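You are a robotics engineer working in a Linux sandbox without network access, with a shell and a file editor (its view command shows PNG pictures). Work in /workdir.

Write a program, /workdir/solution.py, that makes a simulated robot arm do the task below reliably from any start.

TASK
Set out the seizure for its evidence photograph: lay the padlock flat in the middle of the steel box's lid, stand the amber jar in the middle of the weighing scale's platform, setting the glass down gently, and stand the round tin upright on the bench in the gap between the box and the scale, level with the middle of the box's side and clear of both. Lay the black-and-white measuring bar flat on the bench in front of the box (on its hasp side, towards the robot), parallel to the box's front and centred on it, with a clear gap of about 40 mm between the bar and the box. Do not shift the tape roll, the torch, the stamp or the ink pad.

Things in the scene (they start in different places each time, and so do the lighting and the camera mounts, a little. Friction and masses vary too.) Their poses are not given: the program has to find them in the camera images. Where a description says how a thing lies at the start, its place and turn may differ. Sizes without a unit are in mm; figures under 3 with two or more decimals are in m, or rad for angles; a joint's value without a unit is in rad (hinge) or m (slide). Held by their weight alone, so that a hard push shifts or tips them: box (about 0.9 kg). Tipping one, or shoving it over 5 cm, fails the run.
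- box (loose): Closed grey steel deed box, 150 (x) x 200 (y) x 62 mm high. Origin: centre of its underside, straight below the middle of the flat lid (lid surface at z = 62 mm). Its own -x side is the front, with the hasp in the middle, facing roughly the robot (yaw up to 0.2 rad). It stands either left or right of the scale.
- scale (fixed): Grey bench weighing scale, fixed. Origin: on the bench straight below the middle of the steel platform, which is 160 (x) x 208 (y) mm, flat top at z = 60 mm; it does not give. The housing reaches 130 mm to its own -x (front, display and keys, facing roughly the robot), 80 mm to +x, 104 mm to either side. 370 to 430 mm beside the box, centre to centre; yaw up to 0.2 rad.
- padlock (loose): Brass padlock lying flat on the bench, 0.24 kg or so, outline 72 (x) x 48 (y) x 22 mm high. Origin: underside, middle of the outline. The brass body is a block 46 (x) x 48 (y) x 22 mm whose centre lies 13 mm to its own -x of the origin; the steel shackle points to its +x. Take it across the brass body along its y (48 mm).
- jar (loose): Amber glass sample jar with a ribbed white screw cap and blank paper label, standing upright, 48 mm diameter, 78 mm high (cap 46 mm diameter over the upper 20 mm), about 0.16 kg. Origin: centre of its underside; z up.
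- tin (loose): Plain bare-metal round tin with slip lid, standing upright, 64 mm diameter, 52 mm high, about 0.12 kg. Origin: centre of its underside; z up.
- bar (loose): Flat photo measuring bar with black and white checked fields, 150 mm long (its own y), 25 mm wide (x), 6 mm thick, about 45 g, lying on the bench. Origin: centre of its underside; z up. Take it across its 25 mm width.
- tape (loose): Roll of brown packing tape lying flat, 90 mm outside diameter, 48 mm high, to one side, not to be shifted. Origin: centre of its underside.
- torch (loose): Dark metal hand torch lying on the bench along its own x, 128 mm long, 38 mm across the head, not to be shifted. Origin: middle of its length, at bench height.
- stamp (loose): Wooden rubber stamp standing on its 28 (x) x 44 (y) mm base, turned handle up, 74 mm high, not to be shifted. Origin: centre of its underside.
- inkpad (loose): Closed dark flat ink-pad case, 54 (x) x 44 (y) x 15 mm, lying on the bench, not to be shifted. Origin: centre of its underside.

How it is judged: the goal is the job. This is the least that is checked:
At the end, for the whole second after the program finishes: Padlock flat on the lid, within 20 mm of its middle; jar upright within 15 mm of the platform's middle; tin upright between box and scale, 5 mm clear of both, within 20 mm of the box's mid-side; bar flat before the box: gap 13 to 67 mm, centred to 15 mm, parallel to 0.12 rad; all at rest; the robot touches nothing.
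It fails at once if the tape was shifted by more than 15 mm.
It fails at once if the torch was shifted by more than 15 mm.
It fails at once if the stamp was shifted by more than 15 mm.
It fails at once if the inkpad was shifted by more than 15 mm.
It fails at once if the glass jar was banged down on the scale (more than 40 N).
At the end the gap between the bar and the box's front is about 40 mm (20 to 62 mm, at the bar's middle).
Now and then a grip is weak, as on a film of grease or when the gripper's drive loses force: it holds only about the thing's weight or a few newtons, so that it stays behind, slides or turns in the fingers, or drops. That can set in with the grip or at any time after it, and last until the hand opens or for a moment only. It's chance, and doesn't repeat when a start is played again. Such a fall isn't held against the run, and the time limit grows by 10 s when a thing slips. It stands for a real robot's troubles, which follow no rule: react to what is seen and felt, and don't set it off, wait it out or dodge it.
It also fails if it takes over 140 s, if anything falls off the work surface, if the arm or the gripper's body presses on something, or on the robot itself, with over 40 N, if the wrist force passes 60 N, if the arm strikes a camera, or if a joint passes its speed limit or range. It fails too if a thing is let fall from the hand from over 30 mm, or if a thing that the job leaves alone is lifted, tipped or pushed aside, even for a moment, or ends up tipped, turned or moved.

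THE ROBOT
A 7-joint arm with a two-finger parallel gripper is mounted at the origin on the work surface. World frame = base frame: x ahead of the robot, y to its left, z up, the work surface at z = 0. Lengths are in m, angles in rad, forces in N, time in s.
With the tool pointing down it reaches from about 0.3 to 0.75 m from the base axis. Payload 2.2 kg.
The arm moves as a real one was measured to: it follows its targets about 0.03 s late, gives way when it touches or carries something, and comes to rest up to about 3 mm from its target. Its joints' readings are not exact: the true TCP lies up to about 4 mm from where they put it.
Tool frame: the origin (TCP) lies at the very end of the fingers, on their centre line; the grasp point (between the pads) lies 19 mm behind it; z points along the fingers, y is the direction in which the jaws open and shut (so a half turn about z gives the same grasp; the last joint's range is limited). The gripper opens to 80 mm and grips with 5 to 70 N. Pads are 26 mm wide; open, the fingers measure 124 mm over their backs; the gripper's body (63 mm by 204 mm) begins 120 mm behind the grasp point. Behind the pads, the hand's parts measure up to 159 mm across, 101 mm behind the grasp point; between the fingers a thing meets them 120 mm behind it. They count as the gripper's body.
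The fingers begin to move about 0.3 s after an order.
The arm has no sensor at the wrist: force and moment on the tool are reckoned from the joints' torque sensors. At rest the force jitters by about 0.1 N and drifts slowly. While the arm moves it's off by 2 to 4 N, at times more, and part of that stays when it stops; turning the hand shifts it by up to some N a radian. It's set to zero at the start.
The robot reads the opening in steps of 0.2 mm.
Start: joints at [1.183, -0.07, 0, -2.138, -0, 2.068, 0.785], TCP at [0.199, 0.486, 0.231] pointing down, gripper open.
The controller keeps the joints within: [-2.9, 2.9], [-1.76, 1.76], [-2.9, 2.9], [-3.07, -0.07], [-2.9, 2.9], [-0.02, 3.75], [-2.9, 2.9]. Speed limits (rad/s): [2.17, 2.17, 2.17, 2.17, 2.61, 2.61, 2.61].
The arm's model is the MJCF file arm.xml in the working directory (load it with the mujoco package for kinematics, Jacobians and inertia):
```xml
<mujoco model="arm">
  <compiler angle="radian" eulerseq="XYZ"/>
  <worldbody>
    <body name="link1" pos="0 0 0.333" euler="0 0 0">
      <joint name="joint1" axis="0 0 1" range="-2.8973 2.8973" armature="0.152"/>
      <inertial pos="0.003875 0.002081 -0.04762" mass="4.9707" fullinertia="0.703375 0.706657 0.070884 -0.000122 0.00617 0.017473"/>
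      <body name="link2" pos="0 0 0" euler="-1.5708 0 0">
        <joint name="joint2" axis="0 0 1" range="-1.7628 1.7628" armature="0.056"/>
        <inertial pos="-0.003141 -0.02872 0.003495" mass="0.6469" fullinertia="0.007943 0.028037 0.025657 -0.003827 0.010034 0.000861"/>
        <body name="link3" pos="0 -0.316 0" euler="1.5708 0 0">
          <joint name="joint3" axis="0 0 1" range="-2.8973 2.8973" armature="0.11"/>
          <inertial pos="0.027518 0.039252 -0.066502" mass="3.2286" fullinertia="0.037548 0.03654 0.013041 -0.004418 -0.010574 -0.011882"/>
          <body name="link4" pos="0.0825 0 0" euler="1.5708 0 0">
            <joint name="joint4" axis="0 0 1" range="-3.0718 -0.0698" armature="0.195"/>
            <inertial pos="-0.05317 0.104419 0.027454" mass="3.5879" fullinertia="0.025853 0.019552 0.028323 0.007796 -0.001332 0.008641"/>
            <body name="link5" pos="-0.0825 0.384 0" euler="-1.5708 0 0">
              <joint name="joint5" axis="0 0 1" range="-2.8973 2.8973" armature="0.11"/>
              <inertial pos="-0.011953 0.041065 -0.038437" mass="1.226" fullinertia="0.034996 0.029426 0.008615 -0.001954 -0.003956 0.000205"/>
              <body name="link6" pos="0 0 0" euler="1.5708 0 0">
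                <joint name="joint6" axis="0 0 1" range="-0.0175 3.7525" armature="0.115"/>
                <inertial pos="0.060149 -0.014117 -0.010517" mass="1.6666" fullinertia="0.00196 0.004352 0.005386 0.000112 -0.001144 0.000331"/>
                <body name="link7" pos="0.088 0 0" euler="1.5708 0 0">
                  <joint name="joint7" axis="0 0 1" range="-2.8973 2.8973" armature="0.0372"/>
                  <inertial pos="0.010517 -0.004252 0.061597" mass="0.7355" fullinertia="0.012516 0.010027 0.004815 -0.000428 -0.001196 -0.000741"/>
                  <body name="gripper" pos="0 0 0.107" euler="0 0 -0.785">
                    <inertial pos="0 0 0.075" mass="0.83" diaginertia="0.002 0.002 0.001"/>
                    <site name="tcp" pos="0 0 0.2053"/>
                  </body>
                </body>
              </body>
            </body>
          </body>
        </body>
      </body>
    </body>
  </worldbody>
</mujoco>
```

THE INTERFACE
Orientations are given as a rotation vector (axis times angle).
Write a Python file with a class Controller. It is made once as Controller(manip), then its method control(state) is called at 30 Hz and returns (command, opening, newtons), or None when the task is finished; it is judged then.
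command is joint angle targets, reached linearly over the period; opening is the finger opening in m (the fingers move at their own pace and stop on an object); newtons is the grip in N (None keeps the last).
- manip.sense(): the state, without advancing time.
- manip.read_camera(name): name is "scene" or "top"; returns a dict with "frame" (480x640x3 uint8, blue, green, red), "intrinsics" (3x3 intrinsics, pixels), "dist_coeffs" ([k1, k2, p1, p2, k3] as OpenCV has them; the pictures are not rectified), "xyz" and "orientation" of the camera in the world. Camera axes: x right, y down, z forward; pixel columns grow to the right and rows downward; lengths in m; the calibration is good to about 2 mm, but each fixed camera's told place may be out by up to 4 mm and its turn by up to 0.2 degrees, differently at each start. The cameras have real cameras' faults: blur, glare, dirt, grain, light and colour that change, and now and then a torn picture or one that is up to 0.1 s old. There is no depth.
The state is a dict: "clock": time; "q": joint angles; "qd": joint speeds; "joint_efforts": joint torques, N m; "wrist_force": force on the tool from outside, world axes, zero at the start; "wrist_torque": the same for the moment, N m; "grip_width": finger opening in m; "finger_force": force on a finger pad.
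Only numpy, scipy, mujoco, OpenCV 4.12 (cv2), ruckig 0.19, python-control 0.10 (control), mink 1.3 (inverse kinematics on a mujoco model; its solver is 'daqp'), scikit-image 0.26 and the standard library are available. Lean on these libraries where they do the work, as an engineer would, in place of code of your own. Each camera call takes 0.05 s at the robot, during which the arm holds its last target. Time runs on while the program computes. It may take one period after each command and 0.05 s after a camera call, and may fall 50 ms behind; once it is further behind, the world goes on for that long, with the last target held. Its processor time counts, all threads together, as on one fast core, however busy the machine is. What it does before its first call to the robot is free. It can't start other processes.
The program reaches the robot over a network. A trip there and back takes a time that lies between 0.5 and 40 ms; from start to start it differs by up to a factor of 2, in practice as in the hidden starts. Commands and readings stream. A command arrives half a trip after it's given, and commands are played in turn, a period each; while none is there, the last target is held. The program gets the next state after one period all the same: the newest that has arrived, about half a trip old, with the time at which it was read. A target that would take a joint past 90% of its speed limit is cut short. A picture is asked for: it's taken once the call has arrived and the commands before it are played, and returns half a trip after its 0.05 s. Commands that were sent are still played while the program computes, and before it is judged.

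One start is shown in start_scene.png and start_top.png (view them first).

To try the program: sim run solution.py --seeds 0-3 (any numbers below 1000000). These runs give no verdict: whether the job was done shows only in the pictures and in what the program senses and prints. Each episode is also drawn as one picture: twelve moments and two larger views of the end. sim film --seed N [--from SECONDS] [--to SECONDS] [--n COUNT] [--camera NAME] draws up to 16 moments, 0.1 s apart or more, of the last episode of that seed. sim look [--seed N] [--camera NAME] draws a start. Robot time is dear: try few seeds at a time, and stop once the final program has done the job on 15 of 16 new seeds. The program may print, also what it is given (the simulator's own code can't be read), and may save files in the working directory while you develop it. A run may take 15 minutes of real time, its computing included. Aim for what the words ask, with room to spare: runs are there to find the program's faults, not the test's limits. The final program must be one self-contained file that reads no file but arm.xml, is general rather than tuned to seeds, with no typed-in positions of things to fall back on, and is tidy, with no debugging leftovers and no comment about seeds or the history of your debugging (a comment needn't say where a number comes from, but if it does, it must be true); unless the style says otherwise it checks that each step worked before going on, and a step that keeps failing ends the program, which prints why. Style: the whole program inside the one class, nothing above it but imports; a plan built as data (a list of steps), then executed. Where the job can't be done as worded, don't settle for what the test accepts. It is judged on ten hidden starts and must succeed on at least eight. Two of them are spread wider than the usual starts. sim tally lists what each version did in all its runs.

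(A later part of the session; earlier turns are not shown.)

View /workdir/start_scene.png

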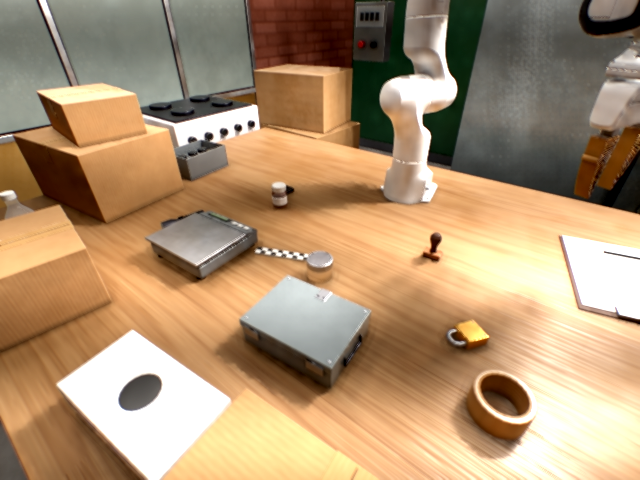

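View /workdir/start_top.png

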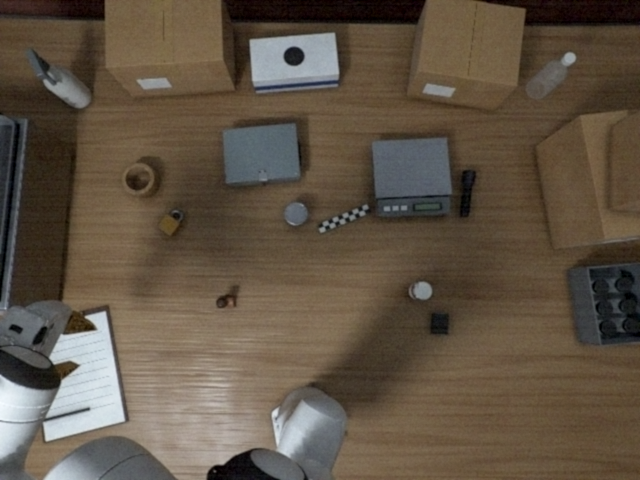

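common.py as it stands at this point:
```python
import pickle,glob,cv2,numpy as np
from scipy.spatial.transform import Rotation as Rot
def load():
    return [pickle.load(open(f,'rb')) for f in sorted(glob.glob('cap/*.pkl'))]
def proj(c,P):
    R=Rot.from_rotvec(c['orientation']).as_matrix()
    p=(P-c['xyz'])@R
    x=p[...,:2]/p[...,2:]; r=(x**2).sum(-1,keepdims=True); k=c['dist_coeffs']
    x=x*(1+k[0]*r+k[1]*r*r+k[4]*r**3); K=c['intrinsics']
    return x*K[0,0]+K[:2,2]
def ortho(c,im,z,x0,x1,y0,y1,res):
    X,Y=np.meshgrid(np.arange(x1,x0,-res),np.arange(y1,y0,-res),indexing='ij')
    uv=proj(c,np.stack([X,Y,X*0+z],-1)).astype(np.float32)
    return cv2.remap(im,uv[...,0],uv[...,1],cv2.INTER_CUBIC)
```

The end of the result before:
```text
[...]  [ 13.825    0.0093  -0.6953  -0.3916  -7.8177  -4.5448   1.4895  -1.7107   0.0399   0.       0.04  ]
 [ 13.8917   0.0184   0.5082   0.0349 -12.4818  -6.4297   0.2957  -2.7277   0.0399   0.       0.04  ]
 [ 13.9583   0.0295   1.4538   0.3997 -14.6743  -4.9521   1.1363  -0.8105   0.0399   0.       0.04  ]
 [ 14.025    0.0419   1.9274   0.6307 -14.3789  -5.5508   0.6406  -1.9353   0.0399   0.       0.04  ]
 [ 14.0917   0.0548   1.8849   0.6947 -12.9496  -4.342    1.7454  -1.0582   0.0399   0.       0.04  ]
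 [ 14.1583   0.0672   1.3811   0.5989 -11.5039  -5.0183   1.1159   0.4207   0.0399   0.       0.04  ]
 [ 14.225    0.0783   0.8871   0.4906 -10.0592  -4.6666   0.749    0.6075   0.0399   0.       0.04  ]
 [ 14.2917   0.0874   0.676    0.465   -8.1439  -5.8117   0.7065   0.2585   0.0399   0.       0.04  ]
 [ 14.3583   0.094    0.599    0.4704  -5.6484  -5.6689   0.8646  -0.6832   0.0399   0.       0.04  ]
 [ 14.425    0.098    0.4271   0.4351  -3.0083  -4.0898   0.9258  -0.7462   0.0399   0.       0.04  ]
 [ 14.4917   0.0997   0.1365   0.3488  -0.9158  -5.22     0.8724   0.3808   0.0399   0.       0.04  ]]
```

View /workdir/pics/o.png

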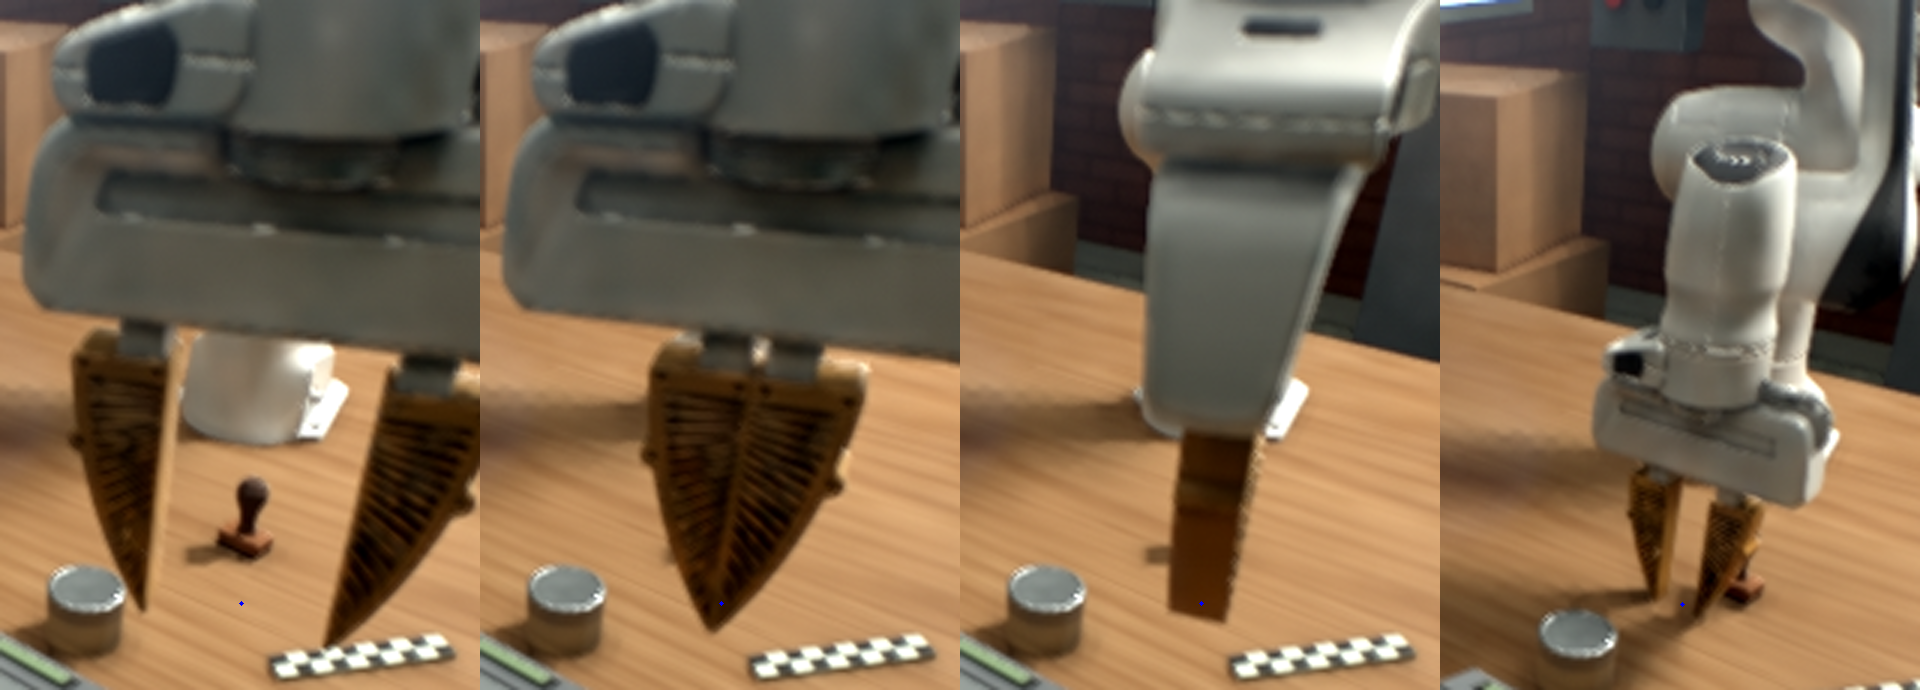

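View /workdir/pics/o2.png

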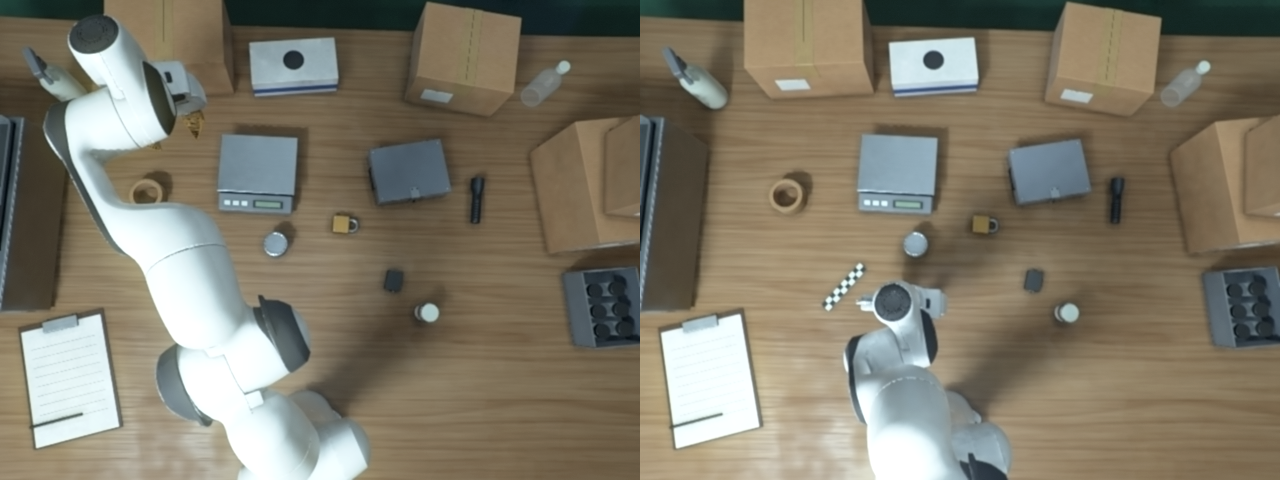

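```bash
cd /workdir; python - <<'E'
from common import *
D=load()
rows=[]
for i in (9,18,8,22,6,20):
  d=D[i]
  im=np.median([c['frame'] for c in d['top']],0).astype(np.float32)
  o=ortho(d['top'][0],im,0.03,.22,.76,-.56,.56,.0022)
  L=np.log(np.clip(o,0,255)+10)
  lum=L.mean(2); warm=L[...,2]-L[...,0]; yel=L[...,1]-(.3*L[...,0]+.7*L[...,2])
  F=np.dstack([lum,warm*1.5,yel*3]); F-=np.median(F,(0,1))
  gx=cv2.Sobel(F,-1,1,0)/8; gy=cv2.Sobel(F,-1,0,1)/8
  tr=(gx**2+gy**2).sum(2)
  g=lambda a:cv2.cvtColor(np.clip(a,0,255).astype(np.uint8),cv2.COLOR_GRAY2BGR)
  rows.append(np.hstack([np.clip(o,0,255).astype(np.uint8),g(128+F[...,1]*120),g(128+F[...,2]*200),g(255*tr/(tr+.06**2))]))
cv2.imwrite('pics/o.png',np.vstack(rows))
E
```

View /workdir/pics/o.png

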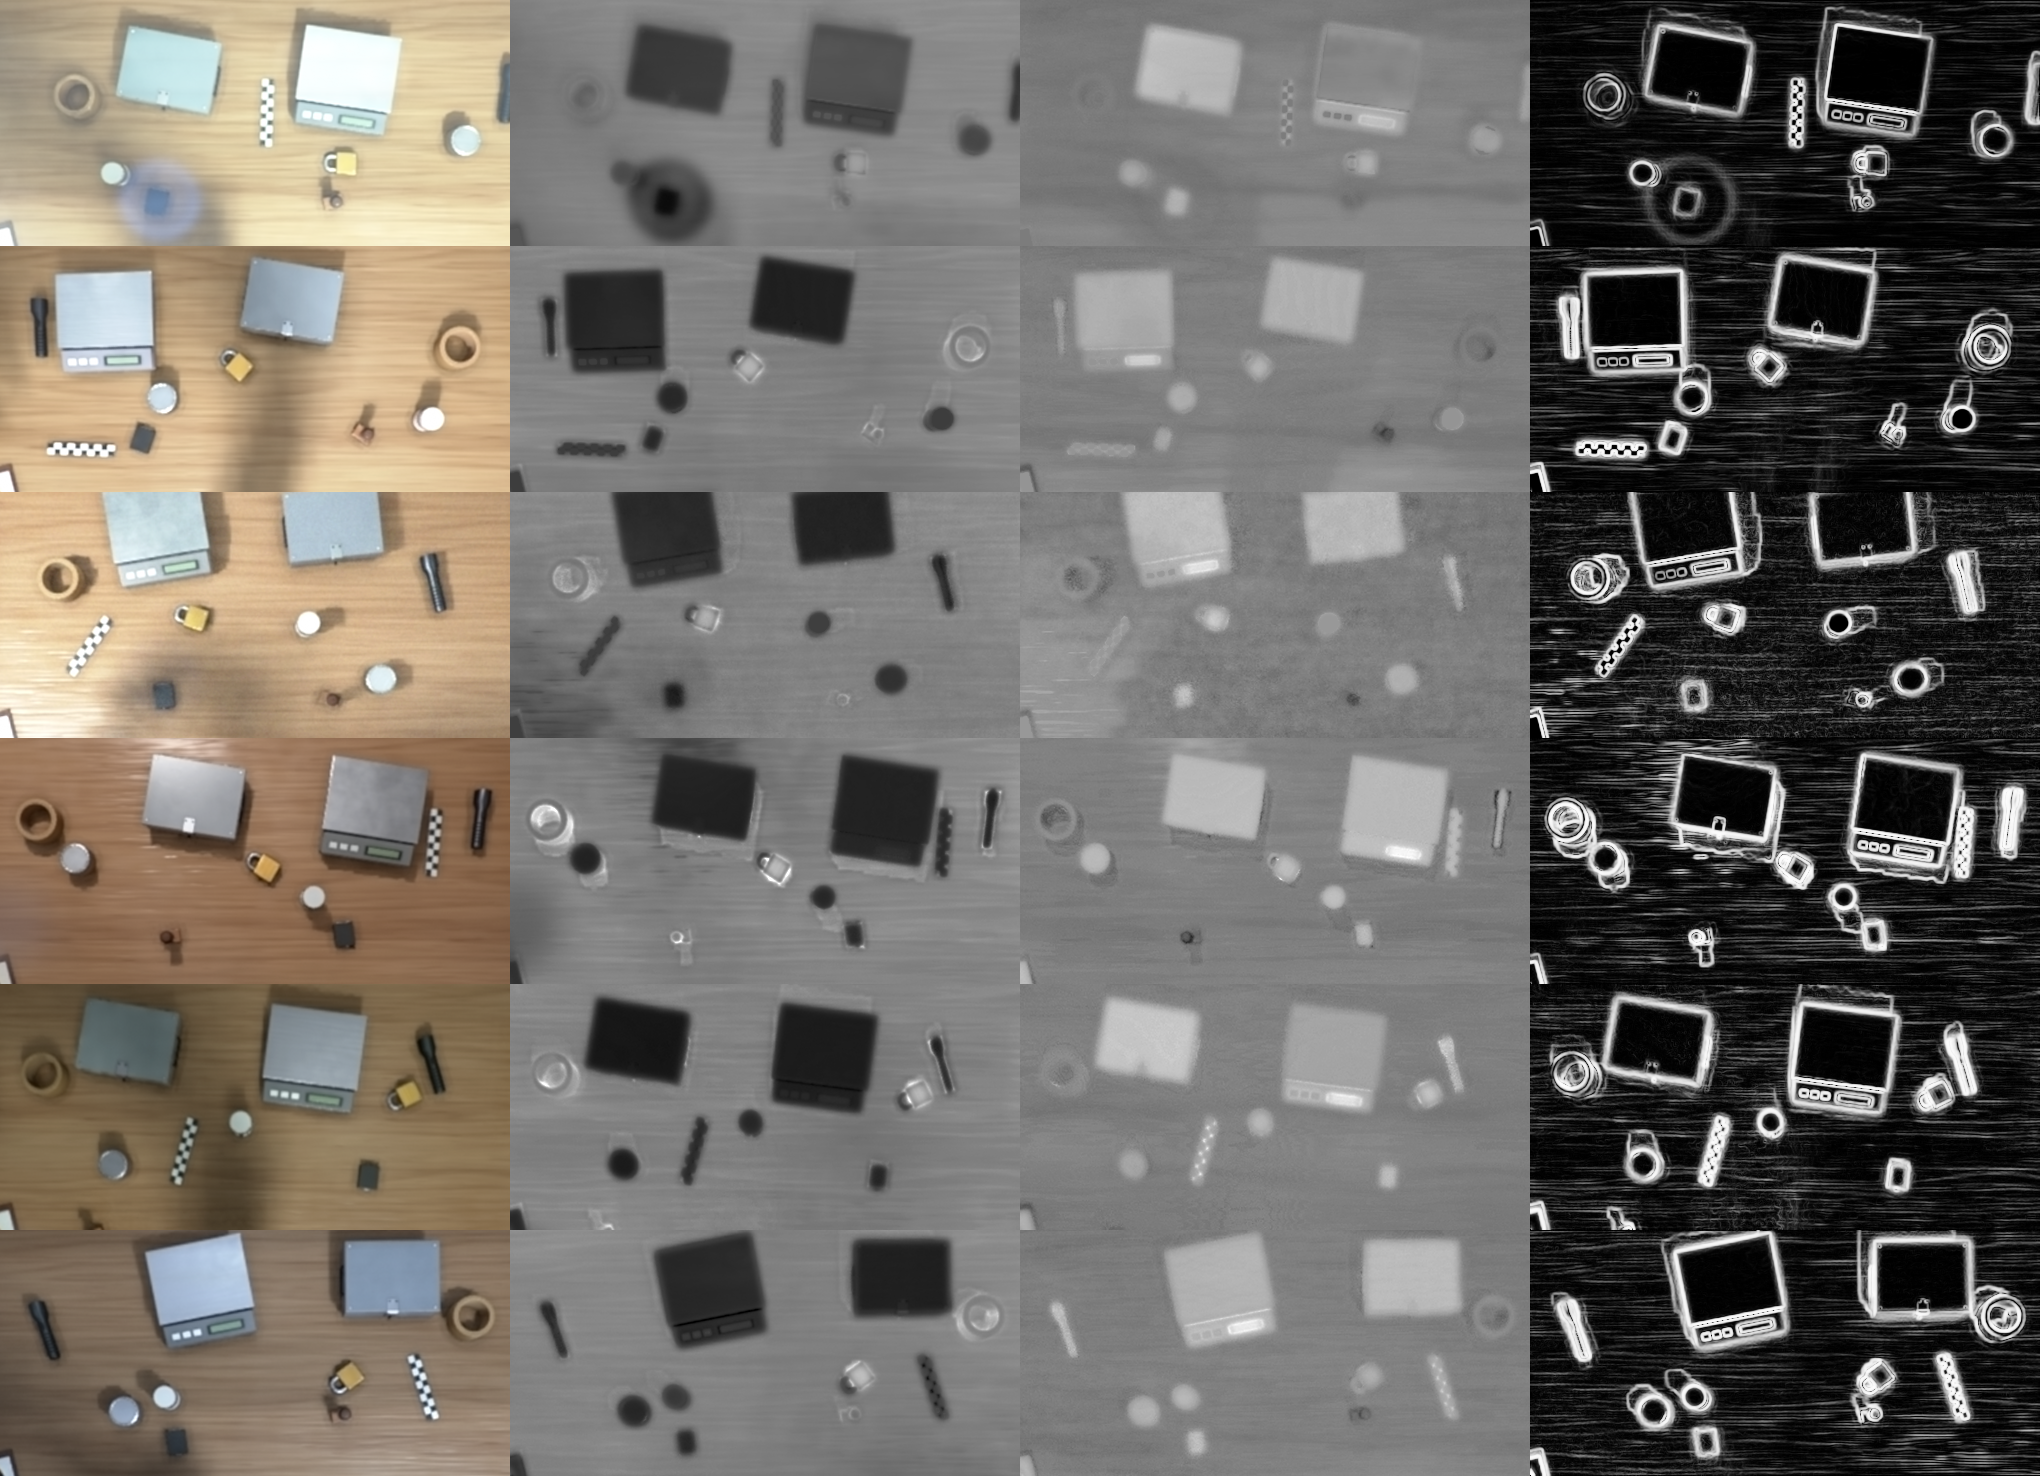

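```bash
cd /workdir; python - <<'E'
from common import *
D=load()
def crop(i,n,u,v,w,k):
    im=np.mean([c['frame'] for c in D[i][n]],0).astype(np.uint8)
    return cv2.resize(im[v-w:v+w,u-w:u+w],(k,k),interpolation=cv2.INTER_CUBIC)
r1=[crop(3,'scene',325,305,80,480),crop(3,'scene',200,235,60,480),crop(1,'scene',315,295,70,480),crop(4,'scene',440,310,35,480)]
r2=[crop(3,'scene',412,220,30,480),crop(5,'scene',355,258,30,480),crop(2,'scene',475,385,50,480),crop(3,'scene',492,367,45,480)]
r3=[crop(3,'top',258,175,50,480),crop(3,'top',345,224,20,480),crop(14,'top',385,175,50,480),crop(12,'top',193,250,20,480)]
cv2.imwrite('pics/o.png',np.vstack([np.hstack(r) for r in (r1,r2,r3)]))
E
```

View /workdir/pics/o.png

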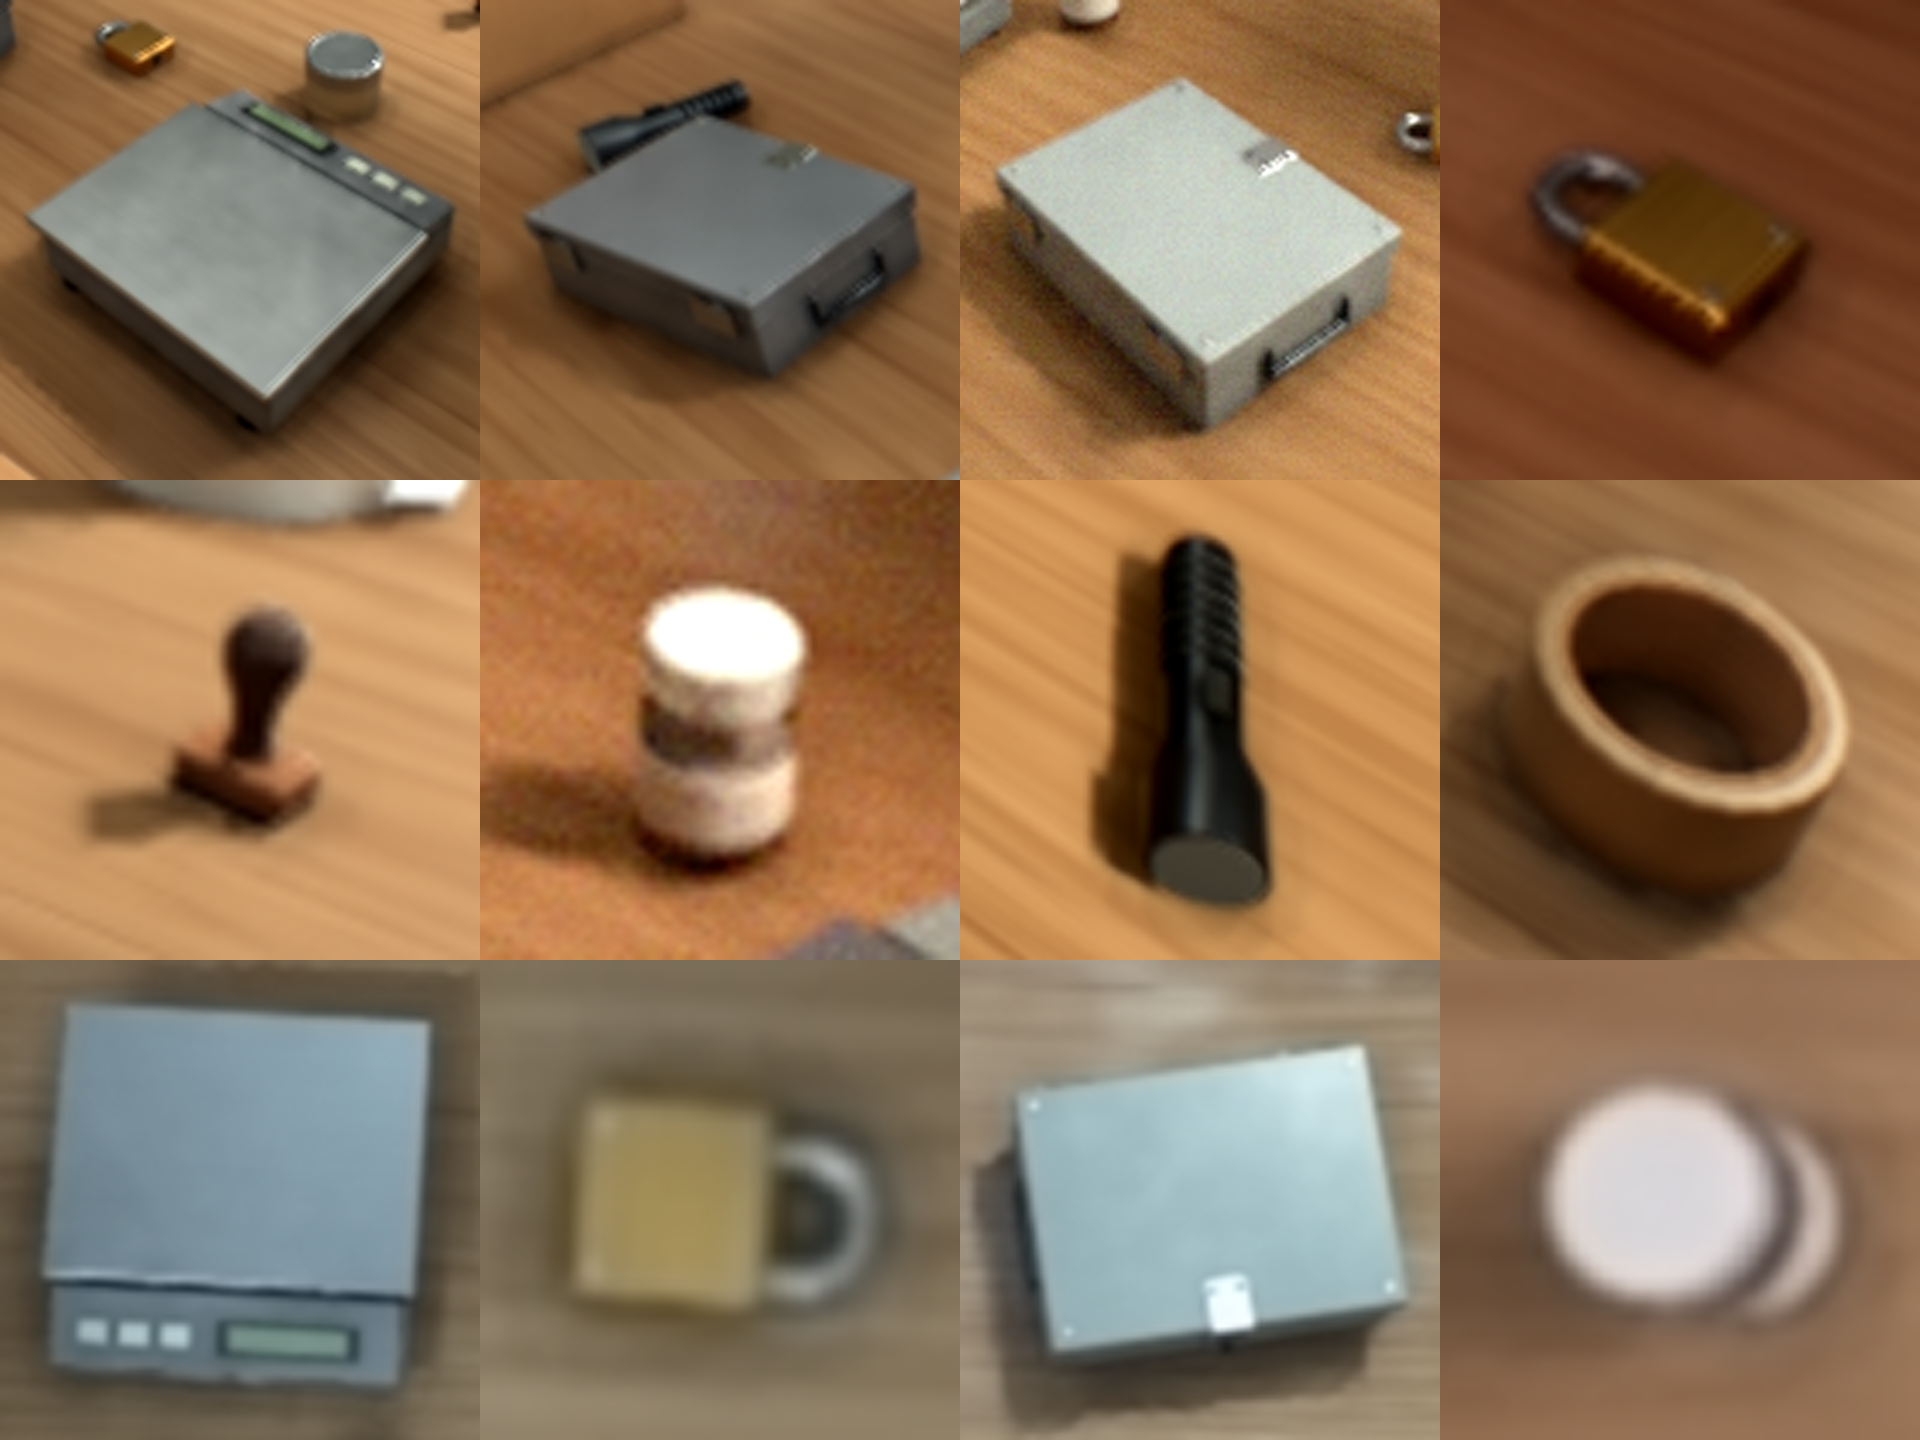

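```bash
cd /workdir; python - <<'E'
from common import *
np.set_printoptions(precision=1,suppress=True,linewidth=200)
D=load()
R=[]
for d in D:
  im=np.median([c['frame'] for c in d['top']],0).astype(np.float32)
  r=[]
  o=ortho(d['top'][0],im,0.09,.8,1.1,-.1,.2,.001).mean(2)
  t=np.ones((80,80),np.float32); cv2.circle(t,(40,40),28,0,-1)
  m=cv2.matchTemplate(o,t,cv2.TM_CCOEFF_NORMED); v,u=np.unravel_index(m.argmax(),m.shape)
  R.append((1100-v-40,200-u-40,m.max()*100))
R=np.array(R);print((R-R.mean(0)).T,R.mean(0),R.std(0))
E
```

```text
[[ 1.3  1.3  2.3 -3.7 -0.7 -0.7 -3.7  0.3  3.3 -5.7  0.3 -3.7 -0.7  6.3  1.3  0.3 -3.7 -4.7 -0.7  1.3  2.3 -2.7  9.3  1.3]
 [-3.6 -1.6 -0.6  3.4 -1.6 -2.6 -1.6  0.4  1.4  0.4 -3.6  0.4  3.4  2.4  4.4 -0.6 -3.6  2.4 -0.6  5.4 -0.6 -2.6  3.4 -3.6]
 [ 0.3  0.1 -0.2  0.1 -1.1  0.3 -0.5 -0.1  0.6  0.6 -0.2  0.1  0.1 -0.2  0.7 -0.5 -0.1 -0.1  0.4 -0.3 -0.1  0.4 -0.  -0.2]] [960.7  49.6  96.6] [3.4 2.7 0.4]
```

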